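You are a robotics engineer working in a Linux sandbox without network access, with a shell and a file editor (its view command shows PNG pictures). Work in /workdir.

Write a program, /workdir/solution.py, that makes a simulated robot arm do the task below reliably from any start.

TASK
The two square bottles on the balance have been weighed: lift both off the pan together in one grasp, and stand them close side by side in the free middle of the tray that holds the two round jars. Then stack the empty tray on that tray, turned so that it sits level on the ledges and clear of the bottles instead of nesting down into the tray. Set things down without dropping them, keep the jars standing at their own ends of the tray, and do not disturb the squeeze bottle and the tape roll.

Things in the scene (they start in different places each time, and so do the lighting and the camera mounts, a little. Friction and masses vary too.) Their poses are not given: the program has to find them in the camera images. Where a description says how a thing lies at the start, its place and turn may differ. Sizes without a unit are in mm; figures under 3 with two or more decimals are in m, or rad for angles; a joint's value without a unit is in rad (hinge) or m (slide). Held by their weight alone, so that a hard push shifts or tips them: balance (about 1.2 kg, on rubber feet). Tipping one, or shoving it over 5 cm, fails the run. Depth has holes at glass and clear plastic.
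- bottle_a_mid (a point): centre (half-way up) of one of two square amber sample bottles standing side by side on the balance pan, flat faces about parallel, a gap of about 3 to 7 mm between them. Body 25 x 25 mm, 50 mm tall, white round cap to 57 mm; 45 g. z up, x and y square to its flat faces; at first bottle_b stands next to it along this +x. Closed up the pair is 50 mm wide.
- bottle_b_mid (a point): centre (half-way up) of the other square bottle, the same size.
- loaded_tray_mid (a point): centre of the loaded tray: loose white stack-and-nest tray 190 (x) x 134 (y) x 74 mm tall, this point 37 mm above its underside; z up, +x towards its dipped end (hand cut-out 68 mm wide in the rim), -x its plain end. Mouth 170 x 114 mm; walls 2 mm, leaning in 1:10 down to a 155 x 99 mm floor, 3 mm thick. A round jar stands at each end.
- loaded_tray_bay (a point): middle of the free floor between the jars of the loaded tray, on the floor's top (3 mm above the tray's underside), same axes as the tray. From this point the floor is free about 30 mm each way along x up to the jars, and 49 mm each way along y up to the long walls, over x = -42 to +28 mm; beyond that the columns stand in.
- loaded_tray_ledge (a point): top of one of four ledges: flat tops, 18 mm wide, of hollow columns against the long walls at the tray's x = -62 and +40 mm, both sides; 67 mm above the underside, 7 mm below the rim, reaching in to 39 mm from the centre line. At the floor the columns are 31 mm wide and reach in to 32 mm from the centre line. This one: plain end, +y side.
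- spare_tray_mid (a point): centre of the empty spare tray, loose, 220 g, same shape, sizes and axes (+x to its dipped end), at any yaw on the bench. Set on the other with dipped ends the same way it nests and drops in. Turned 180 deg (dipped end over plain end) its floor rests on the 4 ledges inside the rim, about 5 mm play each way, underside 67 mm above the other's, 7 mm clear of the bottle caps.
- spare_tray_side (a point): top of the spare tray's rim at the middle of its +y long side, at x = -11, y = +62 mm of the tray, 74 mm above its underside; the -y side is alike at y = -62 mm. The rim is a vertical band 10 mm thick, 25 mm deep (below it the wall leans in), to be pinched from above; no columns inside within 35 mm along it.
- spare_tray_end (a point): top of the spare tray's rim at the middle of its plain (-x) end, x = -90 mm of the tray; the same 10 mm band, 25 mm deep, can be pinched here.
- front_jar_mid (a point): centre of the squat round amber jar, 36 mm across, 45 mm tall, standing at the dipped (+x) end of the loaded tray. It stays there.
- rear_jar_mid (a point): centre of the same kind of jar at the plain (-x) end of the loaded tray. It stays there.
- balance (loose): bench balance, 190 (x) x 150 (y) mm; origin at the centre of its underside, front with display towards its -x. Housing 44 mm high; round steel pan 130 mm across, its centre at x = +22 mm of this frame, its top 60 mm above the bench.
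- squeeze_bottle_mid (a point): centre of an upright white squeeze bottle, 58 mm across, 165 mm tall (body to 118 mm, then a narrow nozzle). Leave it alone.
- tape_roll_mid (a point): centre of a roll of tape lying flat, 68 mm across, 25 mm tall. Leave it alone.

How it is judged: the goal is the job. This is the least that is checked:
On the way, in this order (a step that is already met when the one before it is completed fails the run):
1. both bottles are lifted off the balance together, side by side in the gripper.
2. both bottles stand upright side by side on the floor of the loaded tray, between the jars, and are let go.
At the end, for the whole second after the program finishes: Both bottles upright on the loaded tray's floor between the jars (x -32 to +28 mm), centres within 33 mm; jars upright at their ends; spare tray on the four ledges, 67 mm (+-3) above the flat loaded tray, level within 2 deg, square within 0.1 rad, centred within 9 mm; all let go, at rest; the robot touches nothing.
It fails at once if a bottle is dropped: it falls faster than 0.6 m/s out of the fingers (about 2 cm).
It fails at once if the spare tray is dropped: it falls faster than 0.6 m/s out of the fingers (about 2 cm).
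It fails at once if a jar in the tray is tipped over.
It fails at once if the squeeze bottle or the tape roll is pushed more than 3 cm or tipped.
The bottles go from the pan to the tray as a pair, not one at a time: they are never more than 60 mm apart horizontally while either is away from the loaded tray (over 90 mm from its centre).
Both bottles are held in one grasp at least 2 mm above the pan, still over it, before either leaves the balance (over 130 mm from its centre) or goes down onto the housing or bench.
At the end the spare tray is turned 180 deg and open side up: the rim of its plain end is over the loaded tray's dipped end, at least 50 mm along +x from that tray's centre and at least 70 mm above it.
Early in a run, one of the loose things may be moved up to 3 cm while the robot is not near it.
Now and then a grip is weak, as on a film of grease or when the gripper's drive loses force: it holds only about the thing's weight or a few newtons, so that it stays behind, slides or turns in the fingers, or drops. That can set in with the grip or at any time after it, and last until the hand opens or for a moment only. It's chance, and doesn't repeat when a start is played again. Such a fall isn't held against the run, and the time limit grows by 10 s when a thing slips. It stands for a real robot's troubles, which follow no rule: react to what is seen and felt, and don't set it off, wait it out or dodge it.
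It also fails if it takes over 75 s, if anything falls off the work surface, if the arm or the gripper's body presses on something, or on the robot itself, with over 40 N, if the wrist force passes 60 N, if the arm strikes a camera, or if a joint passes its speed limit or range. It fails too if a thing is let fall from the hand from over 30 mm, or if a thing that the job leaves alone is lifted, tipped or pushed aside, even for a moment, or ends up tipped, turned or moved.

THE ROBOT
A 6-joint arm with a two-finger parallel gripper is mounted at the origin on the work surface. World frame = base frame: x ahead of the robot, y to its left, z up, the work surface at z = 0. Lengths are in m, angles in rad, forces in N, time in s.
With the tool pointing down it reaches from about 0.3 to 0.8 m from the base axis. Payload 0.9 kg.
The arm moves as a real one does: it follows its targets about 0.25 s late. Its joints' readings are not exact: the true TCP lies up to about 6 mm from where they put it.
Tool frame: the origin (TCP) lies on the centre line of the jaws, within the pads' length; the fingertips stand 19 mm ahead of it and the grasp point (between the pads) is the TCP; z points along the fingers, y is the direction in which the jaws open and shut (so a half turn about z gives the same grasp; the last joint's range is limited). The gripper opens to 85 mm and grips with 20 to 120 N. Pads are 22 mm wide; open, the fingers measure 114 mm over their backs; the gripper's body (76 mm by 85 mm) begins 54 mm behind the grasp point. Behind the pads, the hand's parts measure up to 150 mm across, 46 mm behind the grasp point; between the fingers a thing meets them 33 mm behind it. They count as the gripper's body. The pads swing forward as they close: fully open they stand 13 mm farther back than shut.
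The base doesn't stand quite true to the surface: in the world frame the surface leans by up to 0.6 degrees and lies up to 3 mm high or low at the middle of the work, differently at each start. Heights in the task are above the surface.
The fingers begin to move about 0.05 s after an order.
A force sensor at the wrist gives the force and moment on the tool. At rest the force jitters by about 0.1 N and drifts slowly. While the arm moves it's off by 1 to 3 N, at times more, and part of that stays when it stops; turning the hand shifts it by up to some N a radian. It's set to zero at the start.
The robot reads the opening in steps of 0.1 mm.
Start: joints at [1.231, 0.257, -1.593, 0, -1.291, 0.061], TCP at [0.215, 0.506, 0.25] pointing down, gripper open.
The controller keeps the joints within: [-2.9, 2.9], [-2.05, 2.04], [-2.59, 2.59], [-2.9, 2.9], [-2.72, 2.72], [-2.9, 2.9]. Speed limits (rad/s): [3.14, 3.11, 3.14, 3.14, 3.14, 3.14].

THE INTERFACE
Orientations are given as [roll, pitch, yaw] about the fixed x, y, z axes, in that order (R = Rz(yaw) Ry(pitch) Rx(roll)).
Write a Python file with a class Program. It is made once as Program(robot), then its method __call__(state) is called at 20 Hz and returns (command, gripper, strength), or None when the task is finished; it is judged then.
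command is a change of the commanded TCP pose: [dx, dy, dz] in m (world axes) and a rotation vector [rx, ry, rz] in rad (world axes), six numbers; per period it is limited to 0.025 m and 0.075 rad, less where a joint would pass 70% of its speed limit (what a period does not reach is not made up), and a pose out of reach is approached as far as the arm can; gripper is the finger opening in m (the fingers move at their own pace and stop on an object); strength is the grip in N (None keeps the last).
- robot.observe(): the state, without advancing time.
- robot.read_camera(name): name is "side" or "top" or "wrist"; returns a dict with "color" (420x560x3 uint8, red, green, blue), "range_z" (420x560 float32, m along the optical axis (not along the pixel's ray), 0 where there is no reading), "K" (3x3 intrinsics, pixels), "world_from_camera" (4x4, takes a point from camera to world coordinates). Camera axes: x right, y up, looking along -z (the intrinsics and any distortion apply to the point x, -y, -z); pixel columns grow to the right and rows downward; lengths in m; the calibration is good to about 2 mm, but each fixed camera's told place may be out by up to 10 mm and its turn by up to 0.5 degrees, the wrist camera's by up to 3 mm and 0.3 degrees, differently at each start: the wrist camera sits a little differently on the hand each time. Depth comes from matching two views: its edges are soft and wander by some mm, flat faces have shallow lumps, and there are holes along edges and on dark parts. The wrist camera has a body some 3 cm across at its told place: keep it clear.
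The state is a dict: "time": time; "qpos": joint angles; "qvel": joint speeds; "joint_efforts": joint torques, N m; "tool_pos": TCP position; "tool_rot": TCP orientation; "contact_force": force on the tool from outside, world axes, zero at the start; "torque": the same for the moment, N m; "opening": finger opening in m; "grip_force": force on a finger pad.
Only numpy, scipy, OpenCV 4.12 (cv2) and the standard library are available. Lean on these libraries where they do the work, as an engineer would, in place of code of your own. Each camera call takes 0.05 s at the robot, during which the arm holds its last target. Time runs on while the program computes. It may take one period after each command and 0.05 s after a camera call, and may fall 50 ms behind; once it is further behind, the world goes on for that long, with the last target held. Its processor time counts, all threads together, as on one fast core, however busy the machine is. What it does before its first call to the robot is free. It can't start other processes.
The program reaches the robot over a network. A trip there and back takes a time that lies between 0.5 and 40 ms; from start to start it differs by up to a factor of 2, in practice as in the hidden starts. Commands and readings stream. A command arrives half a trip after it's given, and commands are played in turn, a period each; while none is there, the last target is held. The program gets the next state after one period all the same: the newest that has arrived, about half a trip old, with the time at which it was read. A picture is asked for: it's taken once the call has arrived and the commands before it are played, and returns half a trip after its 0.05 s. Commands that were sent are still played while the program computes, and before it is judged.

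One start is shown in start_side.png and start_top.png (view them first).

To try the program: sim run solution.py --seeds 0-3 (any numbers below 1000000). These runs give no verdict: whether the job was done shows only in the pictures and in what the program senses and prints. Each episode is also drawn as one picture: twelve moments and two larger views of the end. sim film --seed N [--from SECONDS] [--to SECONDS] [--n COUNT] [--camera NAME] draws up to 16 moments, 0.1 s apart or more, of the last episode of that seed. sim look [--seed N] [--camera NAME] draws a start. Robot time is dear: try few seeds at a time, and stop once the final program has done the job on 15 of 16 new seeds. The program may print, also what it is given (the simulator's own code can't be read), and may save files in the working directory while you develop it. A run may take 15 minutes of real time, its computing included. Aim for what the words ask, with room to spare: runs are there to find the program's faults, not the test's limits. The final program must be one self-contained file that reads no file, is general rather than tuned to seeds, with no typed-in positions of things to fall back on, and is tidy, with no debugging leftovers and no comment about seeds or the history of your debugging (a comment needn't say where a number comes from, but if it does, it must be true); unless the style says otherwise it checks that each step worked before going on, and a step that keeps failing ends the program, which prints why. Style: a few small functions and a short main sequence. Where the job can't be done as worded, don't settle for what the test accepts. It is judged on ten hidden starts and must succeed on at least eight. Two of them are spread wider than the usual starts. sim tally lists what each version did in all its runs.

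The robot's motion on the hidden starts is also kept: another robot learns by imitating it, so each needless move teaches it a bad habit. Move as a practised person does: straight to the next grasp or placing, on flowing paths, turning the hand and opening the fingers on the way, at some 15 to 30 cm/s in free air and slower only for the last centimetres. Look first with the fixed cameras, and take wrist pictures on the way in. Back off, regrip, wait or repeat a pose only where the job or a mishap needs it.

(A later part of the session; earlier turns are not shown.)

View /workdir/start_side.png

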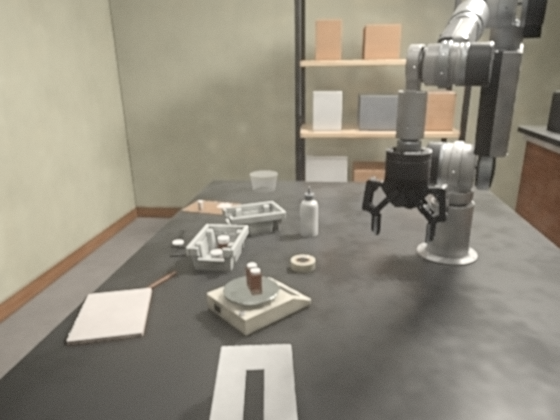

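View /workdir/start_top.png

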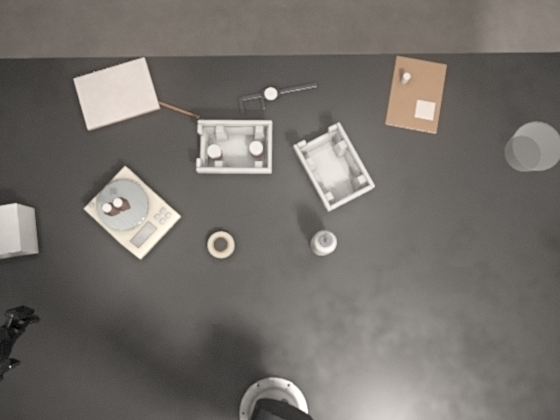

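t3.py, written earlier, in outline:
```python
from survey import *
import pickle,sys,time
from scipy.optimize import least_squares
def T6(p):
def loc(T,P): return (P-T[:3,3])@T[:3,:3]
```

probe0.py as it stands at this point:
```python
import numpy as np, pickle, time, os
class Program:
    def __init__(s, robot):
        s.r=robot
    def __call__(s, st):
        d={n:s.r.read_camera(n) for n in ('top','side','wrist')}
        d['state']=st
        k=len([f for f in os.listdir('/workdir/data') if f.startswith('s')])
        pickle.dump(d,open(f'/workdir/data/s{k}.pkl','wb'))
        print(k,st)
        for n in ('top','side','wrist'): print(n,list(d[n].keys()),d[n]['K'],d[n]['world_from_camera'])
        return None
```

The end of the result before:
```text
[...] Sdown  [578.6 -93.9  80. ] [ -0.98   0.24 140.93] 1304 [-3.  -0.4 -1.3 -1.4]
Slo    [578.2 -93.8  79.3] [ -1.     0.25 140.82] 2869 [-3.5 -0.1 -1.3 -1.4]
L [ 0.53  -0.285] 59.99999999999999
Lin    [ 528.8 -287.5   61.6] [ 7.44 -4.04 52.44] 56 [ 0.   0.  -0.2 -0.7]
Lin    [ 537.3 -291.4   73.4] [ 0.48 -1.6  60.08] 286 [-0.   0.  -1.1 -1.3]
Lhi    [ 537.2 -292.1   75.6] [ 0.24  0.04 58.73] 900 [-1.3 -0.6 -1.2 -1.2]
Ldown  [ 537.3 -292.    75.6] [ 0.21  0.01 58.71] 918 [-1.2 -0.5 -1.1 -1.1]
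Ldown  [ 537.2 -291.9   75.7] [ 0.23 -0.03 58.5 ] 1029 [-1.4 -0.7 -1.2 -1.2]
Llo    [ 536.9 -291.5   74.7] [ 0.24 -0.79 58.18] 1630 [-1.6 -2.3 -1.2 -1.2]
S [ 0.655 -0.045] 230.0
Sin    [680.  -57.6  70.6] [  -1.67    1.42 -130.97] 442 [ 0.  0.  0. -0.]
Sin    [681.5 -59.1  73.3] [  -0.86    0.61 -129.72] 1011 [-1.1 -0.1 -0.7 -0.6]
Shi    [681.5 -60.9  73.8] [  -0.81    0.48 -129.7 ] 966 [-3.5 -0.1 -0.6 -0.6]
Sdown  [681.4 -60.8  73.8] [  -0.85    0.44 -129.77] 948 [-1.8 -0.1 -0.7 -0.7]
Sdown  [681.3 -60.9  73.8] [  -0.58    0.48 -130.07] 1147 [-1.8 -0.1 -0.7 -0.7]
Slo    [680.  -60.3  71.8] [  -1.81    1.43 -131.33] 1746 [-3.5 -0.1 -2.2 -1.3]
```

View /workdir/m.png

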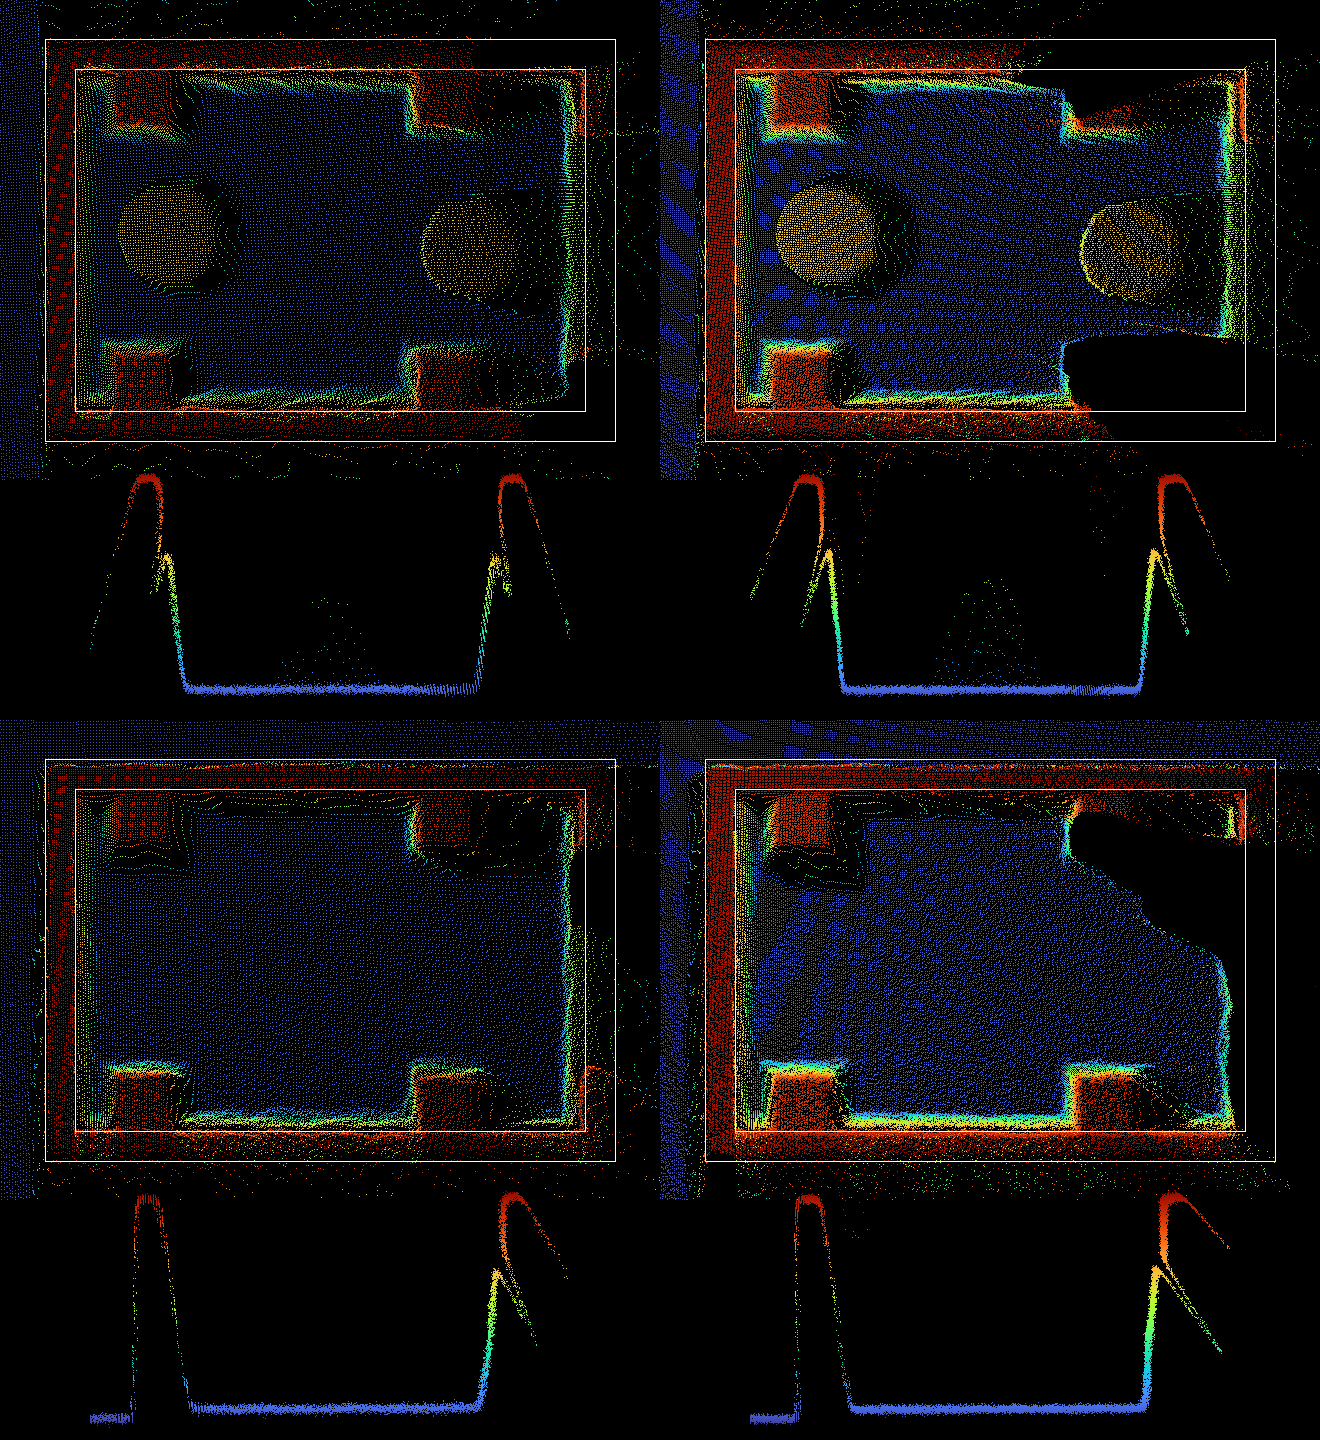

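```bash
cd /workdir; cat > t4.py <<'E'
from t3 import *
ims=[]
for f in ('data/p35816.pkl','data/p34572.pkl'):
  d=pickle.load(open(f,'rb')); row=[]
  for g,s,c in d['pics']:
    if g[-2:]!='hi': continue
    T=T6([*s['tool_pos'],*s['tool_rot']]); q=loc(T,cloud(c))*1e3; q=q[(q[:,2]<35)&(abs(q[:,1])<80)&(q[:,2]>-80)]
    im=np.zeros((480,640,3),np.uint8); col=cv2.applyColorMap(np.clip((q[:,0]+10)*6,0,255).astype(np.uint8),cv2.COLORMAP_TURBO)[:,0]
    for k in range(0,640,40): im[:,k]=60; im[k%480]=60
    im[320]=150;im[:,320]=150
    im[((q[:,2]+80)*4).astype(int),((q[:,1]+80)*4).astype(int)]=col
    cv2.putText(im,str(s['opening']),(10,460),0,.7,(255,255,255)); row.append(im)
  ims.append(np.hstack(row))
  L=d['log']
  for g,s,c in d['pics']:
    if g[-2:] in('hi','lo'):
        i=[k for k,l in enumerate(L) if l[0] is s or l[0]['time']==s['time']][0]
        print(g,((s['tool_pos']-L[i-1][1][:3])*1e3).round(2),np.degrees(s['tool_rot']).round(2),np.degrees(L[i-1][1][3]).round(2),s['qpos'].round(2),s['contact_force'].round(1),s['torque'].round(2))
cv2.imwrite('m.png',np.vstack(ims))
Q=np.array([l[0]['qpos'] for l in L]);X=np.array([l[0]['tool_pos'] for l in L])
def fk(p,Q):
    a=Q[:,1];b=Q[:,1]-Q[:,2]
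    return np.r_[p[0]+p[1]*-np.sin(a)+p[2]*np.sin(-Q[:,2]-Q[:,1])+p[4]*np.cos(-Q[:,2]-Q[:,1]),p[3]+p[1]*np.cos(a)+p[2]*np.cos(-Q[:,2]-Q[:,1])-p[4]*np.sin(-Q[:,2]-Q[:,1])]
r=least_squares(lambda p:fk(p,Q)-np.r_[np.hypot(X[:,0],X[:,1]),X[:,2]],[0,.4,.5,.1,0]);print(r.x,abs(r.fun).max())
print(Q[[0,70,100,200]])
E
python3 t4.py
```

View /workdir/m.png

```text
Lhi [-0.85  0.99  1.22] [-179.93    0.    -64.76] -65.0 [ 0.39  0.61 -1.15  0.   -1.38  1.52] [  2.8 -11.8  -0.4] [-0.39 -0.1  -0.11]
Llo [0.23 0.33 1.47] [-179.97    0.    -65.  ] -65.0 [ 0.39  0.69 -1.27  0.   -1.19  1.52] [  2.6 -11.7   0. ] [-0.39 -0.1  -0.11]
Shi [0.38 1.42 0.92] [-180.      0.01  -40.08] -40.0 [-0.    0.45 -1.38  0.   -1.31  0.69] [ 4.9 -9.6 -0.2] [-0.33 -0.16 -0.1 ]
Slo [0.26 0.27 1.46] [-179.98   -0.02  -40.  ] -40.0 [-0.01  0.54 -1.49  0.   -1.11  0.69] [ 4.5 -9.8  0.2] [-0.34 -0.16 -0.12]
pairhi [0.38 1.52 1.36] [179.98  -0.07  -7.18] -7.07 [-0.42  0.5  -1.31  0.   -1.33 -0.29] [ 5.3 -5.9 -0.6] [-0.2  -0.17 -0.07]
pairlo [0.23 0.23 1.32] [180.    -0.02  -7.07] -7.07 [-0.42  0.56 -1.4   0.   -1.18 -0.3 ] [ 5.3 -5.8  0. ] [-0.21 -0.19 -0.07]
pairhi [-0.74  1.17  0.92] [-179.98   -0.04    1.33] 1.17 [ 0.45  0.4  -1.46  0.   -1.29  0.43] [-4.7  0.1 -0.1] [-0.    0.02 -0.02]
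pairlo [0.22 0.32 1.3 ] [-179.99   -0.02    1.16] 1.17 [ 0.45  0.47 -1.54  0.   -1.13  0.43] [-4.8 -0.   0.1] [ 0.    0.02 -0.01]
Shi [-0.07  1.25  1.42] [179.94  -0.06  49.83] 50.0 [ 0.05  0.4  -1.44  0.   -1.29 -0.82] [-0.8 -0.2 -0.3] [-0.01  0.01  0.01]
Slo [0.26 0.28 1.45] [179.98  -0.02  50.  ] 50.0 [ 0.05  0.5  -1.55  0.   -1.09 -0.83] [-0.9 -0.  -0.1] [ 0.   -0.    0.01]
Lhi [0.48 1.4  0.93] [179.96  -0.01  60.01] 60.0 [-0.44  0.39 -1.46  0.   -1.29 -1.48] [-0.2  0.1  0. ] [-0.01 -0.    0.  ]
Llo [0.26 0.21 1.45] [179.97  -0.01  60.  ] 60.0 [-0.44  0.49 -1.57  0.   -1.08 -1.48] [-0.4 -0.3  0.5] [ 0.   -0.    0.01]
[ 0.80030735  0.41951896 -0.23307863  0.25650508  0.37965138] 0.05635694356138593
[[ 1.23060572  0.25765796 -1.59395196  0.00006669 -1.29109739  0.06060301]
 [ 0.44878215  0.45985812 -1.53598658  0.00006723 -1.14679869  0.42842716]
 [ 0.27854516  0.37593873 -1.48194232  0.00007959 -1.27900274 -0.10784565]
 [-0.436942    0.39242357 -1.4631706   0.00007045 -1.28630359 -1.48457931]]
```

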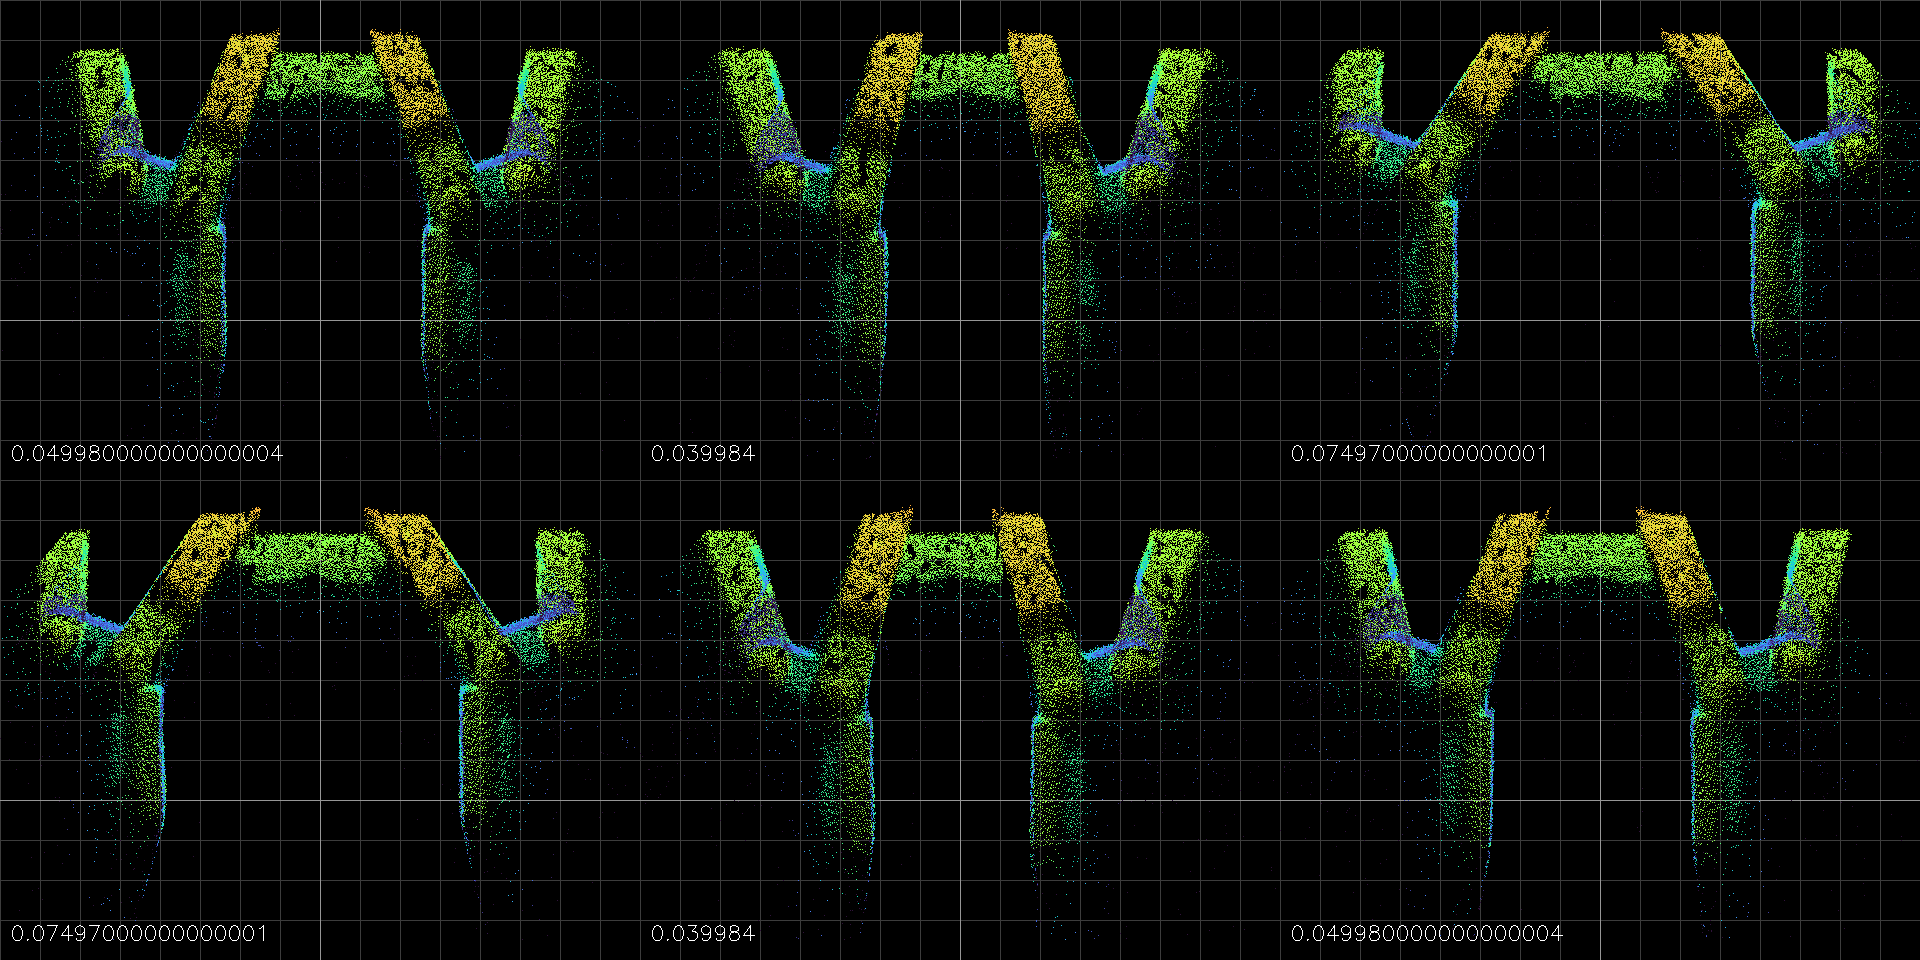

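```bash
cd /workdir; cat > t5.py <<'E'
from t3 import *
L=sum([pickle.load(open(f,'rb'))['log'] for f in ('data/p35816.pkl','data/p34572.pkl')],[])
Q=np.array([l[0]['qpos'] for l in L]);X=np.array([l[0]['tool_pos'] for l in L])
r=X[:,0]*np.cos(Q[:,0])+X[:,1]*np.sin(Q[:,0]); print('lat',(-X[:,0]*np.sin(Q[:,0])+X[:,1]*np.cos(Q[:,0])).mean())
def fk(p,Q):
    a=Q[:,1];b=Q[:,1]-Q[:,2]
    return np.r_[p[0]+p[1]*np.sin(a)+p[2]*np.sin(b+p[4]),p[3]+p[1]*np.cos(a)+p[2]*np.cos(b+p[4])]
s=least_squares(lambda p:fk(p,Q)-np.r_[r,X[:,2]],[0,.4,.5,.1,0]);p=s.x;print(p,abs(s.fun).max())
for z in (.05,.15,.25,.3): print(z,p[0]+np.sqrt((p[1]+p[2])**2-(z-p[3])**2))
def cloud2(c,step,jump):
    z=c['range_z']; k=np.ones((3,3),np.uint8)
    g=cv2.dilate(z,k)-cv2.erode(np.where(z>0,z,9).astype(np.float32),k)
    return cloud(dict(c,range_z=np.where(g<jump,z,0)),step)
def fit2(P,T):
    for wxy,wz in ((.02,.012),(.012,.006),(.009,.004),(.008,.003),(.008,.003)):
        q=loc(T,P); ex,ey=abs(q[:,0])-.09,abs(q[:,1])-.062
        fl=q[(abs(q[:,0])<.07)&(abs(q[:,1])<.028)&(abs(q[:,2]+.071)<wz)][::4]+[0,0,.071]
        end=ex>ey; e=np.maximum(ex,ey)
        m=(abs(e)<wxy)&(abs(q[:,2])<wz)&(abs(ex-ey)>.008)&~(end&(q[:,0]>0)&(abs(q[:,1])<.036))
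        q,end,e=q[m],end[m],e[m]
        n=np.c_[np.sign(q[:,0])*end,np.sign(q[:,1])*~end]
        A=np.c_[n,n[:,1]*q[:,0]-n[:,0]*q[:,1]]
        a=np.linalg.lstsq(A,e,rcond=None)[0]
        f=np.r_[q,fl]
        B=np.c_[np.ones(len(f)),f[:,1],-f[:,0],np.arange(len(f))>=len(q)]; b=np.linalg.lstsq(B,f[:,2],rcond=None)[0]
        T=T@T6([a[0],a[1],b[0],b[1],b[2],a[2]])
    r=e-A@a
    sides=[(r[(n==v).all(1)].mean()*1e3 if (n==v).all(1).any() else 0) for v in ((1,0),(-1,0),(0,1),(0,-1))]
    return T,(len(q),len(fl)),np.round(sides+[b[3]*1e3],1)
for jump in (.005,.01):
 for f in ('data/p35816.pkl','data/p34572.pkl'):
    d=pickle.load(open(f,'rb')); sv=d['sv']
    for t in sv['trays'][:2]:
        tag='L' if t[4].min()>.03 else 'S'; T0=None
        for g,s,c in d['pics']:
            if g==tag+'hi': T0=fit(cloud(c,2),T6([*t[0],.074+t[0]@sv['pl'][:2]+sv['pl'][2],0,0,t[1]]))[0]
            if g[0]!=tag or T0 is None: continue
            T,n,sd=fit2(cloud2(c,2,jump),T0)
            print(g.ljust(6),(T[:3,3]*1e3).round(1),np.degrees(Rotation.from_matrix(T[:3,:3]).as_euler('xyz')).round(2),n,sd)
E
python3 t5.py
```

```text
lat -0.03328132086208055
[ 0.00055296  0.40833799  0.46477822 -0.01152465  0.01095105] 0.0025114580219036675
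0.05 0.8714987817558122
0.15 0.8585982349228957
0.25 0.8335816289360826
0.3 0.8162025771903968
Lhi    [639.1 235.7  83.1] [ -0.63  -0.22 117.79] (891, 250) [-3.  -0.3 -1.8 -2.   0.9]
Ldown  [639.2 235.8  83. ] [ -0.74  -0.19 117.81] (883, 249) [-3.5 -0.3 -1.9 -2.2  1. ]
Ldown  [639.2 235.8  82.9] [ -0.74  -0.19 117.56] (1010, 280) [-3.6 -0.3 -1.8 -2.   1. ]
Llo    [639.  236.   82.1] [ -0.71  -0.22 117.59] (2180, 462) [ 0.   0.  -1.7 -2.2  1.1]
Shi    [578.8 -93.7  80.4] [ -0.87   0.15 140.85] (982, 404) [-3.8 -0.5 -1.5 -1.8  1. ]
Sdown  [579.  -93.6  80.3] [ -0.9    0.15 140.98] (995, 405) [-3.8 -0.5 -1.4 -1.8  1.1]
Sdown  [578.9 -93.6  80.1] [ -0.99   0.2  140.93] (1206, 447) [-4.1 -0.5 -1.5 -1.8  1.2]
Slo    [578.3 -93.5  79.4] [ -0.98   0.13 140.79] (2859, 711) [-4.1 -0.2 -1.4 -1.8  1.1]
Lhi    [ 537.4 -291.6   75.7] [ 0.28  0.1  58.82] (826, 256) [-1.8 -0.8 -1.5 -1.5  0.7]
Ldown  [ 537.4 -291.6   75.8] [ 0.22  0.12 58.69] (826, 260) [-1.7 -0.8 -1.5 -1.4  0.6]
Ldown  [ 537.3 -291.5   75.8] [ 0.24  0.1  58.52] (985, 287) [-1.9 -1.  -1.4 -1.4  0.6]
Llo    [ 536.8 -291.6   75.5] [ 0.18  0.05 58.09] (1968, 479) [-1.5 -1.3 -1.6 -1.4  0.8]
Shi    [681.4 -60.7  74.5] [  -0.46   -0.   -129.58] (995, 382) [-2.9 -0.2 -0.7 -1.   0.6]
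Sdown  [681.5 -60.7  74.5] [  -0.49   -0.01 -129.62] (995, 386) [-2.7 -0.2 -0.7 -0.9  0.7]
Sdown  [681.2 -60.7  74.5] [  -0.37   -0.03 -129.83] (1178, 431) [-2.6 -0.2 -0.7 -1.   0.6]
Slo    [680.8 -60.6  74.1] [  -0.5     0.13 -130.11] (2285, 674) [-4.  -0.2 -0.7 -0.9  0.9]
Lhi    [639.2 235.8  82.9] [ -0.61  -0.16 117.73] (1017, 256) [-2.1 -0.2 -1.8 -2.   1.1]
Ldown  [639.  235.8  82.8] [ -0.7   -0.17 117.88] (1017, 253) [-3.2 -0.3 -2.  -2.1  1.3]
Ldown  [639.1 235.8  82.8] [ -0.72  -0.2  117.57] (1141, 284) [-3.4 -0.3 -1.8 -1.9  1.1]
Llo    [638.9 236.   82.1] [ -0.72  -0.28 117.61] (2322, 468) [ 0.   0.  -1.6 -2.1  1.1]
Shi    [578.6 -93.7  80.2] [ -0.84   0.17 140.81] (1122, 404) [-3.7 -0.5 -1.5 -1.7  1.2]
Sdown  [578.7 -93.7  80.2] [ -0.84   0.14 141.05] (1161, 405) [-3.7 -0.5 -1.3 -1.6  1.2]
Sdown  [578.8 -93.8  80. ] [ -0.94   0.18 140.93] (1341, 447) [-3.2 -0.5 -1.5 -1.7  1.3]
Slo    [578.3 -93.6  79.3] [ -0.91   0.14 140.84] (3047, 714) [-4.  -0.2 -1.4 -1.6  1.2]
Lhi    [ 537.3 -291.8   75.6] [ 0.27  0.12 58.67] (942, 259) [-1.6 -0.7 -1.6 -1.6  0.8]
Ldown  [ 537.3 -291.8   75.6] [ 0.19  0.1  58.67] (956, 264) [-1.4 -0.7 -1.5 -1.5  0.9]
Ldown  [ 537.2 -291.6   75.7] [ 0.25  0.1  58.49] (1090, 290) [-1.7 -0.8 -1.4 -1.4  0.7]
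Llo    [ 536.8 -291.8   75.5] [ 0.17  0.08 58.19] (2065, 481) [-1.4 -1.2 -1.5 -1.3  0.8]
Shi    [681.4 -60.8  74.4] [  -0.43   -0.01 -129.61] (1119, 385) [-2.2 -0.2 -0.6 -0.7  0.7]
Sdown  [681.4 -60.8  74.4] [  -0.43   -0.02 -129.63] (1123, 387) [-2.5 -0.2 -0.6 -0.7  0.8]
Sdown  [681.3 -61.   74.4] [  -0.31   -0.02 -129.81] (1327, 433) [-2.2 -0.2 -0.6 -0.7  0.7]
Slo    [680.9 -60.7  74.1] [  -0.46    0.11 -130.08] (2403, 680) [-4.  -0.2 -0.7 -0.9  0.9]
```

```bash
cd /workdir; cat > solution.py <<'E'
"""Carry the two bottles from the balance into the loaded tray, then stack the spare tray on it.

The top camera finds everything roughly; wrist pictures taken on the way in refine each target and
show how a thing sits in the hand. Placings end on the force sensor.

A pose is [x, y, z, roll, pitch, yaw], a frame is its 4x4 matrix. A tray's frame lies at the centre
of its rim top, the pair's frame midway between the cap tops, with y along the pair.
"""
import collections
import itertools

import cv2
import numpy as np
from scipy import ndimage
from scipy.spatial import ConvexHull
from scipy.spatial.transform import Rotation

# Sizes of the things.
TRAY_HEIGHT, TRAY_DEPTH, STACK_RISE = 0.074, 0.071, 0.067
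RIM_LINE = np.array([0.089, 0.061])  # half sizes of the rim's middle line, as the depth image shows it
BOTTLE_HEIGHT, PAN_HEIGHT, SQUEEZE_HEIGHT = 0.057, 0.060, 0.165
PAIR_WIDTH, RIM_WIDTH = 0.050, 0.010

# Motion.
PERIOD = 0.05
FAST, LIFT, SLOW, CREEP = 0.28, 0.15, 0.08, 0.014  # m/s
TURN_SPEED = 1.25
WRIST_RANGE = 2.75
REACH = 0.79
TRIES = 4


class Mishap(Exception):
    """A step did not work."""


# ---------------------------------------------------------------- geometry

def frame(pose):
    matrix = np.eye(4)
    matrix[:3, :3] = Rotation.from_euler("xyz", pose[3:]).as_matrix()
    matrix[:3, 3] = pose[:3]
    return matrix


def wrap(angle):
    return (angle + np.pi) % (2 * np.pi) - np.pi


def yaw_of(matrix):
    return np.arctan2(matrix[1, 0], matrix[0, 0])


def tilt_of(matrix):
    return np.arccos(min(abs(matrix[2, 2]), 1.0))


def tool_pose(matrix, near_yaw):
    """Pose of a downward tool frame, with roll near pi and the yaw unwrapped to be near near_yaw."""
    roll, pitch, yaw = Rotation.from_matrix(matrix[:3, :3]).as_euler("xyz")
    return np.r_[matrix[:3, 3], roll % (2 * np.pi), pitch, near_yaw + wrap(yaw - near_yaw)]


def apply(matrix, points):
    return points @ matrix[:3, :3].T + matrix[:3, 3]


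def up(height):
    return np.array([0, 0, height, 0, 0, 0])


inv = np.linalg.inv
HALF_TURN = frame([0, 0, 0, 0, 0, np.pi])
STACKED = frame([0, 0, STACK_RISE, 0, 0, np.pi])  # the spare tray in the loaded tray's frame
BAY = frame([-0.002, 0, BOTTLE_HEIGHT - TRAY_DEPTH, 0, 0, 0])  # the pair in the loaded tray's frame
# High on the bottles, so that the knuckles stay above the tray's rim.
PAIR_GRASP = frame([0, 0, -0.014, np.pi, 0, 0])
# The rim's two sides, then its plain end, each with the hand either way round.
RIM_GRASPS = [frame([x, y, -0.001, np.pi, 0, yaw + flip])
              for x, y, yaw in ((-0.011, 0.062, 0), (-0.011, -0.062, 0), (-0.090, 0, np.pi / 2))
              for flip in (0, np.pi)]
# Lowest points of the hand and of the loads, each in its own frame.
HAND = np.array([[0, -0.035, 0.019], [0, 0, 0.019], [0, 0.035, 0.019], [0, -0.065, -0.028],
                 [0, 0.065, -0.028], [-0.04, 0, -0.054], [0.04, 0, -0.054], [0.09, 0, -0.1]])
PAIR_BASE = np.array([[0, -0.02, -BOTTLE_HEIGHT], [0, 0.02, -BOTTLE_HEIGHT]])
TRAY_BASE = np.array([[x, y, -TRAY_HEIGHT] for x in np.linspace(-0.095, 0.095, 6)
                      for y in np.linspace(-0.067, 0.067, 4)])


# ---------------------------------------------------------------- seeing

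CELL = 0.005
MAP_CORNER, MAP_SHAPE = np.array([0.0, -0.75]), (200, 300)
HALF_PATCH = 24
PATCH_X, PATCH_Y = np.mgrid[-HALF_PATCH:HALF_PATCH + 1, -HALF_PATCH:HALF_PATCH + 1] * CELL


def tray_template(yaw):
    """Zero-mean height patch of a tray, blind to its contents; a perfect match scores 1."""
    x = np.cos(yaw) * PATCH_X + np.sin(yaw) * PATCH_Y
    y = abs(np.cos(yaw) * PATCH_Y - np.sin(yaw) * PATCH_X)
    height = np.select([(abs(x) > 0.095) | (y > 0.067),
                        (x > 0.083) & (y < 0.034),
                        (abs(x) > 0.083) | (y > 0.055),
                        (y > 0.039) & (abs(abs(x + 0.011) - 0.051) < 0.011)],
                       [0, 0.045, TRAY_HEIGHT, STACK_RISE])
    height = ndimage.gaussian_filter(height, 0.8)
    used = (abs(x) < 0.105) & (y < 0.077) & (np.hypot(np.maximum(abs(x) - 0.05, 0), y) > 0.025)
    template = (height - height[used].mean()) * used
    return (template / (template ** 2).sum()).astype(np.float32)


TEMPLATE_YAWS = np.radians(np.arange(0, 360, 5))
TEMPLATES = [tray_template(yaw) for yaw in TEMPLATE_YAWS]


def point_cloud(shot, max_jump=np.inf):
    """World points of a picture, without those on depth steps larger than max_jump."""
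    depth, k = shot["range_z"], shot["K"]
    box = np.ones((3, 3), np.uint8)
    jump = cv2.dilate(depth, box) - cv2.erode(np.where(depth > 0, depth, np.float32(9)), box)
    rows, cols = np.nonzero((depth > 0) & (jump < max_jump))
    z = depth[rows, cols]
    return apply(shot["world_from_camera"],
                 np.c_[(cols - k[0, 2]) / k[0, 0] * z, (k[1, 2] - rows) / k[1, 1] * z, -z])


def fit_bench(points):
    """Coefficients of the bench plane z = a x + b y + c."""
    points = points[::23]
    terms, plane = np.c_[points[:, :2], np.ones(len(points))], np.zeros(3)
    for band in (0.035, 0.01, 0.006, 0.004):
        on = abs(terms @ plane - points[:, 2]) < band
        plane = np.linalg.lstsq(terms[on], points[on, 2], rcond=None)[0]
    return plane


def bench_z(plane, xy):
    return xy[..., :2] @ plane[:2] + plane[2]


def cell_of(xy):
    cell = np.rint((xy[..., :2] - MAP_CORNER) / CELL).astype(int)
    return tuple(np.clip(cell[..., axis], 0, MAP_SHAPE[axis] - 1) for axis in (0, 1))


def height_map(points, plane):
    heights = np.zeros(MAP_SHAPE, np.float32)
    np.maximum.at(heights, cell_of(points), (points[:, 2] - bench_z(plane, points)).astype(np.float32))
    return heights


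def match_tray(heights, xy, radius, yaw=0.0, yaw_range=np.pi):
    """Best (score, xy, yaw) of the tray template in a window of the height map."""
    low = np.maximum(np.array(cell_of(xy - radius)) - HALF_PATCH, 0)
    high = np.array(cell_of(xy + radius)) + HALF_PATCH + 1
    window = heights[low[0]:high[0], low[1]:high[1]]
    window = np.where(window > 0.095, 0, window)
    tried = np.nonzero(abs(wrap(TEMPLATE_YAWS - yaw)) <= yaw_range)[0]
    scores = np.array([cv2.matchTemplate(window, TEMPLATES[n], cv2.TM_CCORR) for n in tried])
    n, *cell = np.unravel_index(scores.argmax(), scores.shape)
    return scores.max(), MAP_CORNER + (low + cell + HALF_PATCH) * CELL, TEMPLATE_YAWS[tried[n]]


def fit_tray(points, tray):
    """Refine a tray's frame on its rim top and floor; None if too little of them is seen."""
    points = points[(abs(apply(inv(tray), points)) < (0.125, 0.1, 0.1)).all(1)]
    for side_band, z_band in ((0.02, 0.014), (0.015, 0.009), (0.011, 0.005), (0.008, 0.003), (0.008, 0.003)):
        local = apply(inv(tray), points)
        floor = local[(abs(local + (0, 0, TRAY_DEPTH)) < (0.07, 0.028, z_band)).all(1)][::4]
        rim = local[abs(local[:, 2]) < z_band]
        outside = abs(rim[:, :2]) - RIM_LINE
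        keep = ((abs(outside.max(1)) < side_band) & (np.ptp(outside, axis=1) > 0.008)
                & ~((rim[:, 0] > 0) & (abs(rim[:, 1]) < 0.036)))
        rim, outside = rim[keep], outside[keep]
        on_end = outside[:, 0] > outside[:, 1]
        end_seen = len(np.unique(rim[on_end, 1] // CELL)) * CELL
        side_seen = len(np.unique(rim[~on_end, 0] // CELL)) * CELL
        if end_seen < 0.02 or side_seen < 0.06 or len(floor) < 20:
            return None
        normal = np.sign(rim[:, :2]) * np.c_[on_end, ~on_end]
        lever = normal[:, 1] * rim[:, 0] - normal[:, 0] * rim[:, 1]
        x, y, yaw = np.linalg.lstsq(np.c_[normal, lever], outside.max(1), rcond=None)[0]
        flat = np.r_[rim, floor]
        terms = np.c_[np.ones(len(flat)), flat[:, 1], -flat[:, 0], np.arange(len(flat)) >= len(rim)]
        z, roll, pitch, _ = np.linalg.lstsq(terms, flat[:, 2], rcond=None)[0]
        tray = tray @ frame([x, y, z, roll, pitch, yaw])
    return tray


def pair_frame(one, other, near_yaw):
    """Level frame between two cap tops, turned the way round that is nearer to near_yaw."""
    yaw = np.arctan2(*(other - one)[1::-1]) - np.pi / 2
    return frame([*(one + other) / 2, 0, 0, near_yaw + wrap(2 * (yaw - near_yaw)) / 2])


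def find_caps(points, pair, radius, z_band):
    """The two white caps nearest to where the pair is thought to be; None if they are not there."""
    offset = points - pair[:3, 3]
    points = points[(np.hypot(*offset[:, :2].T) < radius) & (abs(offset[:, 2]) < z_band)]
    pitch = 0.0015
    cell = tuple(((points[:, :2] - pair[:2, 3] + radius) / pitch).astype(int).T)
    seen = np.zeros([int(2 * radius / pitch) + 1] * 2, bool)
    seen[cell] = True
    labels, count = ndimage.label(ndimage.binary_opening(seen, np.ones((3, 3))))
    caps = []
    for label in range(1, count + 1):
        blob = points[labels[cell] == label]
        top = blob[blob[:, 2] > np.percentile(blob[:, 2], 80) - 0.003]
        if all(0.012 < size < 0.027 for size in np.ptp(top[:, :2], axis=0)):
            caps.append(top.mean(0))
    pairs = [(a, b) for a, b in itertools.combinations(caps, 2) if 0.02 < np.hypot(*(a - b)[:2]) < 0.05]
    return min(pairs, key=lambda ab: np.linalg.norm(np.mean(ab, 0) - pair[:3, 3]), default=None)


def survey_pair(points, plane, heights):
    """Rough frame of the pair: the caps that stand above the round pan."""
    disc = np.float32(np.hypot(PATCH_X, PATCH_Y) < 0.063)
    cover = cv2.filter2D(np.float32(abs(heights - PAN_HEIGHT) < 0.009), -1, disc / disc.sum())
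    pan = MAP_CORNER + np.array(np.unravel_index(cover.argmax(), MAP_SHAPE)) * CELL
    points = points[np.hypot(*(points[:, :2] - pan).T) < 0.065]
    caps = points[abs(points[:, 2] - bench_z(plane, points) - PAN_HEIGHT - BOTTLE_HEIGHT) < 0.017, :2]
    if cover.max() < 0.4 or len(caps) < 20:
        raise Mishap("no bottles seen on a balance")
    along, xy = np.linalg.eigh(np.cov(caps.T))[1][:, 1], caps.mean(0)
    z = bench_z(plane, xy) + PAN_HEIGHT + BOTTLE_HEIGHT
    return frame([*xy, z, 0, 0, np.arctan2(along[1], along[0]) - np.pi / 2])


def survey_trays(plane, heights):
    """Rough frames of the loaded and the spare tray: hollows inside a rim, with jars or without."""
    walls = ndimage.binary_closing(heights > 0.03, np.ones((3, 3)), iterations=2)
    labels, count = ndimage.label(ndimage.binary_fill_holes(walls) & (heights < 0.03))
    found = []
    for label in 1 + np.argsort(-np.bincount(labels.ravel())[1:])[:4]:
        centre = MAP_CORNER + np.argwhere(labels == label).mean(0) * CELL
        score, xy, yaw = match_tray(heights, centre, 0.035)
        if score > 0.6 and all(np.hypot(*(xy - other[:2, 3])) > 0.1 for _, other in found):
            tray = frame([*xy, bench_z(plane, xy) + TRAY_HEIGHT, 0, 0, yaw])
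            jar_places = np.mgrid[0.04:0.066:0.005, -0.01:0.011:0.005, 0:1].reshape(3, -1).T
            found.append((heights[cell_of(apply(tray, np.r_[jar_places, -jar_places]))].mean(), tray))
        if len(found) == 2:
            return [tray for _, tray in sorted(found, key=lambda item: -item[0])]
    raise Mishap("the two trays are not both seen")


# ---------------------------------------------------------------- planning

class Obstacles:
    """Heights that the hand and its load must clear."""

    MARGIN = np.uint8(np.hypot(*np.mgrid[-7:8, -7:8]) * CELL <= 0.035)

    def __init__(self, heights, pair):
        self.heights = heights.copy()
        self.heights[ndimage.binary_dilation(heights > 0.2, iterations=8)] = 0  # the arm itself
        self.heights[self.heights > 0.1] = SQUEEZE_HEIGHT  # its nozzle is too thin to show
        self.level(pair, (0.035, 0.05), PAN_HEIGHT + BOTTLE_HEIGHT)

    def level(self, thing, half_size, height):
        """Cut the map down to the given height around a thing."""
        xy = MAP_CORNER + np.moveaxis(np.indices(MAP_SHAPE), 0, -1) * CELL
        inside = (abs((xy - thing[:2, 3]) @ thing[:2, :2]) < half_size).all(-1)
        self.heights[inside] = np.minimum(self.heights[inside], height)
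        self.padded = cv2.dilate(self.heights, self.MARGIN)

    def safe_z(self, poses, outline, plane):
        """Lowest TCP height at each pose that keeps the outline above everything."""
        offsets = np.einsum("nij,kj->nki", Rotation.from_euler("xyz", poses[:, 3:]).as_matrix(), outline)
        tops = self.padded[cell_of(poses[:, None, :3] + offsets)]
        return (tops - offsets[..., 2]).max(1) + bench_z(plane, poses) + 0.018


def route(start, end, safe_z):
    """Waypoints of the shortest of a few arches from start to end that stay above safe_z."""
    share = np.linspace(0, 1, 30)
    chord = start + share[:, None] * (end - start)
    radius = np.linspace(np.hypot(*start[:2]), np.hypot(*end[:2]), len(share))
    span = np.hypot(*(end - start)[:2])
    if span < 0.04:
        return np.array([start, end])
    routes = []
    for roundness in (0.3, 0.65, 1.0, 1.4):
        poses = chord.copy()
        poses[:, :2] *= (1 + roundness * (radius / np.hypot(*chord[:, :2].T) - 1))[:, None]
        arch = chord[:, 2] + min(0.03, 0.12 * span) * np.sin(np.pi * share)
        profile = np.c_[share, np.maximum(arch, safe_z(poses))]
        hull = np.sort(ConvexHull(np.r_[profile, [[0, -1], [1, -1]]]).vertices)[:-2]
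        poses[:, 2] = np.interp(share, *profile[hull].T)
        routes.append(np.r_[[start], poses, [end]])
    return min(routes, key=lambda poses: np.linalg.norm(np.diff(poses[:, :3], axis=0), axis=1).sum())


def timed(waypoints, speed, end_speed):
    """One pose per period along the waypoints, easing to end_speed over the last centimetres."""
    dense = ndimage.zoom(waypoints, (4, 1), order=1, mode="nearest")
    steps = np.diff(dense, axis=0)
    length = np.linalg.norm(steps[:, :3], axis=1)
    left = np.cumsum(length[::-1])[::-1]
    pace = np.minimum(speed, np.sqrt(end_speed ** 2 + 0.9 * left))
    times = np.r_[0, np.cumsum(np.maximum(length / pace, np.linalg.norm(steps[:, 3:], axis=1) / TURN_SPEED))]
    ticks = np.linspace(0, times[-1], max(int(np.ceil(times[-1] / PERIOD)), 1) + 1)[1:]
    return np.array([np.interp(ticks, times, column) for column in dense.T]).T


def reachable(tool):
    """The tool frame as a pose that the last joint allows, or None."""
    pose = tool_pose(tool, np.arctan2(tool[1, 3], tool[0, 3]) + 0.06)
    within = abs(wrap(np.arctan2(pose[1], pose[0]) + 0.06 - pose[5])) < WRIST_RANGE
    return pose if within and 0.3 < np.hypot(*pose[:2]) < REACH else None


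def effort(poses):
    """Rough time to pass through the poses; infinite if one is out of reach."""
    if any(pose is None for pose in poses):
        return np.inf
    steps = np.diff(poses, axis=0)
    return np.hypot(np.linalg.norm(steps[:, :3], axis=1) / FAST, steps[:, 5] / TURN_SPEED).sum()


# ---------------------------------------------------------------- the arm

class Arm:
    """Smoothed motion. Its generators yield one command per period."""

    def __init__(self, state):
        self.state = state
        self.opening, self.strength = 0.085, None
        self.sent = tool_pose(self.tool(), state["tool_rot"][2])
        self.trail = collections.deque([self.sent] * 6, 6)

    @property
    def lead(self):
        """The latest waypoint; the command is the mean of the last few."""
        return self.trail[-1]

    def tool(self):
        return frame(np.r_[self.state["tool_pos"], self.state["tool_rot"]])

    def follow(self, poses):
        for pose in poses:
            self.trail.append(pose)
            old, self.sent = self.sent, np.mean(self.trail, axis=0)
            turn = Rotation.from_euler("xyz", self.sent[3:]) * Rotation.from_euler("xyz", old[3:]).inv()
            yield np.r_[self.sent[:3] - old[:3], turn.as_rotvec()], self.opening, self.strength

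    def line(self, end, speed, end_speed=None):
        yield from self.follow(timed(np.array([self.lead, end]), speed, end_speed or speed))

    def hold(self, periods):
        yield from self.follow([self.lead] * periods)

    def arrive(self, within):
        for _ in range(30):
            if np.linalg.norm(self.state["tool_pos"] - self.lead[:3]) < within:
                return
            yield from self.hold(1)
        raise Mishap("the hand did not reach its target")

    def fingers(self, opening, strength=None):
        """Move the fingers and wait until they stand."""
        self.opening, self.strength = opening, strength
        yield from self.hold(3)
        for _ in range(30):
            before = self.state["opening"]
            yield from self.hold(1)
            if abs(self.state["opening"] - before) < 0.0003:
                return

    def touch_down(self, goal, early, late):
        """Lower to goal until something pushes back; returns how far above goal that was."""
        yield from self.line(goal + up(early), LIFT, 0.03)
        forces = []
        for pose in timed(np.array([self.lead, goal - up(late)]), CREEP, CREEP):
            yield from self.follow([pose])
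            forces.append(self.state["contact_force"][2])
            if len(forces) > 3 and forces[-1] - np.median(forces[-16:-2]) > 3.0:
                height = self.state["tool_pos"][2] - goal[2]
                self.trail.extend([goal + up(height - 0.0015)] * self.trail.maxlen)
                return height
        return -np.inf


# ---------------------------------------------------------------- the job

class Program:
    def __init__(self, robot):
        self.robot = robot
        self.arm = None
        self.steps = self.main()

    def __call__(self, state):
        self.arm = self.arm or Arm(state)
        self.arm.state = state
        return next(self.steps, None)

    def main(self):
        try:
            self.survey()
            yield from self.move_bottles()
            yield from self.stack_tray()
        except Mishap as why:
            print("Stopped:", why)

    def survey(self):
        points = point_cloud(self.robot.read_camera("top"))
        self.plane = fit_bench(points)
        heights = height_map(points, self.plane)
        self.pair = survey_pair(points, self.plane, heights)
        self.loaded, self.spare = survey_trays(self.plane, heights)
        self.obstacles = Obstacles(heights, self.pair)
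        self.camera_from_tool = inv(self.robot.read_camera("wrist")["world_from_camera"]) @ self.arm.tool()

    def picture(self):
        """A wrist picture: its points without the fingers, and the tool frame it was taken at."""
        shot = self.robot.read_camera("wrist")
        tool = shot["world_from_camera"] @ self.camera_from_tool
        points = point_cloud(shot, 0.008)[::2]
        x, y, z = abs(apply(inv(tool), points) + (0, 0, 0.04)).T
        fingers = (x < 0.025) & (y > self.arm.state["opening"] / 2 - 0.002) & (y < 0.08) & (z < 0.062)
        points = points[~fingers & (z > 0.012)]
        above = points[::9, 2] - bench_z(self.plane, points[::9])
        if np.mean(abs(above) < 0.025) > 0.1:
            self.plane[2] += np.median(above[abs(above) < 0.025])
        return points, tool

    def see_tray(self, points, tray):
        score, xy, yaw = match_tray(height_map(points, self.plane), tray[:2, 3], 0.05, yaw_of(tray), 0.3)
        if score < 0.3:
            return None
        return fit_tray(points, frame([*xy, bench_z(self.plane, xy) + TRAY_HEIGHT, 0, 0, yaw]))

    def rim_plans(self, loaded_yaw):
        for n, grasp in enumerate(RIM_GRASPS):
            pick, place = self.spare @ grasp, self.loaded @ STACKED @ grasp
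            beside = apply(pick, np.array([[0, y, 0] for y in (-0.035, 0.035)]))
            crowding = self.obstacles.safe_z(tool_pose(pick, 0)[None], HAND[3:], self.plane)[0] - pick[2, 3]
            penalty = 5 * (n > 3) + 60 * max(crowding, 0) + 4 * abs(wrap(yaw_of(place) - loaded_yaw)) / np.pi
            yield grasp, [reachable(pick), reachable(place)], penalty

    def travel(self, target, entry, load, look):
        """Go to entry above target(); look() refines the target from pictures on the way in."""
        def safe_z(poses):
            return self.obstacles.safe_z(poses, np.r_[HAND, load], self.plane)

        path = timed(route(self.arm.lead, target() + up(entry), safe_z), FAST, SLOW)
        yield from self.arm.follow(path[:3])
        done = 3
        shift = np.zeros(6)
        planned = target()
        seen = False
        for stop in (len(path) - 5, len(path)):
            rest = path[done:max(stop, done)]
            new = target() - planned
            yield from self.arm.follow(rest + np.linspace(shift, new, len(rest) + 1)[1:])
            shift, done = new, max(stop, done)
            seen = look()
        for _ in range(4):
            yield from self.arm.line(target() + up(entry), LIFT)
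            if seen:
                return
            yield from self.arm.hold(3)
            seen = look()
        raise Mishap("target not seen")

    def move_bottles(self):
        arm = self.arm
        plans = []
        for a, b in itertools.product((np.eye(4), HALF_TURN), repeat=2):
            place = self.loaded @ BAY @ b @ PAIR_GRASP
            for grasp, poses, penalty in self.rim_plans(yaw_of(place)):
                poses = [arm.lead, reachable(self.pair @ a @ PAIR_GRASP), reachable(place), *poses]
                plans.append((effort(poses) + penalty, a, b, poses))
        cost, a, b, poses = min(plans, key=lambda plan: plan[0])
        self.pair = self.pair @ a

        def look():
            points, tool = self.picture()
            caps = find_caps(points, self.pair, 0.08, 0.02)
            if caps:
                self.pair = pair_frame(*caps, yaw_of(self.pair))
            print("pair", caps)
            return caps is not None

        def target():
            return tool_pose(self.pair @ PAIR_GRASP, poses[1][5])

        arm.opening = 0.078
        yield from self.travel(target, 0.06, np.zeros((0, 3)), look)
        yield from arm.line(target() + up(0.04), SLOW)
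        look()
        yield from arm.line(target(), SLOW)
        yield from arm.arrive(0.005)
        yield from arm.fingers(0.0, 40)
        print("grip", arm.state["opening"], arm.state["grip_force"])
        self.obstacles.level(self.pair, (0.07, 0.08), PAN_HEIGHT)
        self.held = inv(PAIR_GRASP)
        yield from arm.line(arm.lead + up(0.04), LIFT)

        def look():
            points, tool = self.picture()
            caps = find_caps(points, tool @ self.held, 0.035, 0.025)
            if caps:
                self.held = inv(PAIR_GRASP).copy()
                self.held[:3, 3] = apply(inv(tool), np.mean(caps, 0))
            tray = self.see_tray(points, self.loaded)
            print("held", caps and apply(inv(tool), np.array(caps)), tray is not None and tool_pose(tray, 0))
            if tray is not None:
                self.loaded = tray
            return tray is not None

        def target():
            return tool_pose(self.loaded @ BAY @ b @ inv(self.held), poses[2][5])

        yield from self.travel(target, 0.1, apply(self.held, PAIR_BASE), look)
        yield from arm.line(target() + up(0.07), SLOW)
        look()
        height = yield from arm.touch_down(target(), 0.004, 0.012)
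        print("touch", height)
        yield from arm.fingers(0.06)
        yield from arm.line(arm.lead + up(0.085), LIFT)
        points, tool = self.picture()
        tray = fit_tray(points, self.loaded)
        caps = find_caps(points, self.loaded @ BAY, 0.035, 0.01)
        print("placed", caps and apply(inv(self.loaded), np.array(caps)), tray is not None and tool_pose(tray, 0))
        if tray is not None:
            self.loaded = tray
        self.loaded_yaw = yaw_of(tool)

    def stack_tray(self):
        arm = self.arm
        cost, grasp, poses = min(((effort([arm.lead, *poses]) + penalty, grasp, poses)
                                  for grasp, poses, penalty in self.rim_plans(self.loaded_yaw)), key=lambda p: p[0])

        def look():
            points, tool = self.picture()
            tray = self.see_tray(points, self.spare)
            print("spare", tray is not None and tool_pose(tray, 0))
            if tray is not None:
                self.spare = tray
            return tray is not None

        def target():
            return tool_pose(self.spare @ grasp, poses[0][5])

        arm.opening = 0.036
        yield from self.travel(target, 0.06, np.zeros((0, 3)), look)
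        yield from arm.line(target() + up(0.035), SLOW)
        look()
        yield from arm.line(target(), SLOW)
        yield from arm.arrive(0.005)
        yield from arm.fingers(0.0, 80)
        print("grip", arm.state["opening"], arm.state["grip_force"])
        self.obstacles.level(self.spare, (0.11, 0.08), 0)
        self.held = inv(grasp)
        yield from arm.line(arm.lead + up(0.035), LIFT)

        def look():
            points, tool = self.picture()
            tray = fit_tray(points, tool @ self.held)
            if tray is not None:
                self.held = inv(tool) @ tray
            print("held", tray is not None and tool_pose(grasp @ self.held, 0))
            return tray is not None

        def target():
            return tool_pose(self.loaded @ STACKED @ inv(self.held), poses[1][5])

        yield from self.travel(target, 0.03, apply(self.held, TRAY_BASE), look)
        height = yield from arm.touch_down(target(), 0.009, 0.012)
        print("touch", height)
        yield from arm.fingers(0.034)
        yield from arm.line(arm.lead + up(0.06), LIFT)
        yield from arm.arrive(0.01)
        points, tool = self.picture()
        tray = fit_tray(points, self.loaded @ STACKED)
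        print("stacked", tray is not None and tool_pose(inv(self.loaded @ STACKED) @ tray, 0))
E
cat > devtail.py <<'E'

import pickle, time as _time, builtins
np.set_printoptions(precision=4, suppress=True, linewidth=160)
_P = Program
class _Robot:
    def __init__(s, r, p): s.r, s.p = r, p
    def observe(s): return s.r.observe()
    def read_camera(s, n):
        c = s.r.read_camera(n); s.p._pics.append((n, s.p._st, c)); return c
def print(*a): builtins.print('%5.2f' % _cur._st['time'], *a)
class Program(_P):
    def __init__(s, robot):
        global _cur; _cur = s
        s._pics, s._log = [], []
        super().__init__(_Robot(robot, s))
    def _dump(s):
        i = '%d' % (abs(s._pics[0][2]['world_from_camera'][0, 3]) * 1e5)
        builtins.print('id', i)
        pickle.dump(dict(log=s._log, pics=s._pics), open(f'/workdir/data/r{i}.pkl', 'wb'))
    def __call__(s, st):
        s._st = st
        try: c = super().__call__(st)
        except Exception:
            import traceback; builtins.print(traceback.format_exc()); c = None
        s._log.append((st, s.arm.sent.copy(), s.arm.opening, s.arm.lead.copy()))
        if c is None: s._dump()
        return c
E
cat > go.sh <<'E'
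cd /workdir; cat solution.py $2 devtail.py > dev.py; sim run dev.py --seeds $1 | tee -a runs.log | cut -c1-220
E
cat > t6.py <<'E'
from solution import *
import pickle,time
cv2.setNumThreads(1); np.set_printoptions(precision=3,suppress=True)
for k in range(8):
    d=pickle.load(open(f'data/s{k}.pkl','rb'))
    class R:
        def read_camera(s,n): return d[n]
    p=Program(R()); t=time.process_time(); p(d['state']); print(round(time.process_time()-t,3),[np.r_[f[:3,3],yaw_of(f)] for f in (p.pair,p.loaded,p.spare)])
t=time.process_time(); p.picture();print(time.process_time()-t)
E
OMP_NUM_THREADS=1 python3 t6.py
```

```text
0.486 [array([ 0.577, -0.293,  0.117, -0.123]), array([0.65 , 0.23 , 0.078, 2.007]), array([ 0.58 , -0.085,  0.076,  2.443])]
0.432 [array([0.584, 0.34 , 0.114, 0.342]), array([ 0.605, -0.215,  0.073,  1.833]), array([0.485, 0.03 , 0.071, 0.873])]
0.442 [array([ 0.642, -0.049,  0.124,  0.767]), array([ 0.595,  0.28 ,  0.083, -0.349]), array([ 0.46 , -0.37 ,  0.077,  2.967])]
0.434 [array([0.558, 0.231, 0.114, 0.02 ]), array([ 0.53 , -0.285,  0.068,  1.047]), array([ 0.655, -0.045,  0.068, -2.269])]
0.437 [array([ 0.549, -0.01 ,  0.112,  0.621]), array([ 0.625,  0.245,  0.068, -0.611]), array([ 0.46 , -0.345,  0.07 , -1.658])]
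0.433 [array([ 0.481, -0.314,  0.11 ,  0.708]), array([0.605, 0.015, 0.07 , 1.745]), array([ 0.395,  0.38 ,  0.074, -2.007])]
0.442 [array([ 0.65 , -0.221,  0.122, -0.   ]), array([ 0.535, -0.02 ,  0.079, -1.571]), array([ 0.445,  0.22 ,  0.078, -0.349])]
0.427 [array([ 0.582, -0.23 ,  0.118,  1.007]), array([ 0.485,  0.315,  0.078, -0.698]), array([0.605, 0.015, 0.077, 2.967])]
0.017849949000000365
```

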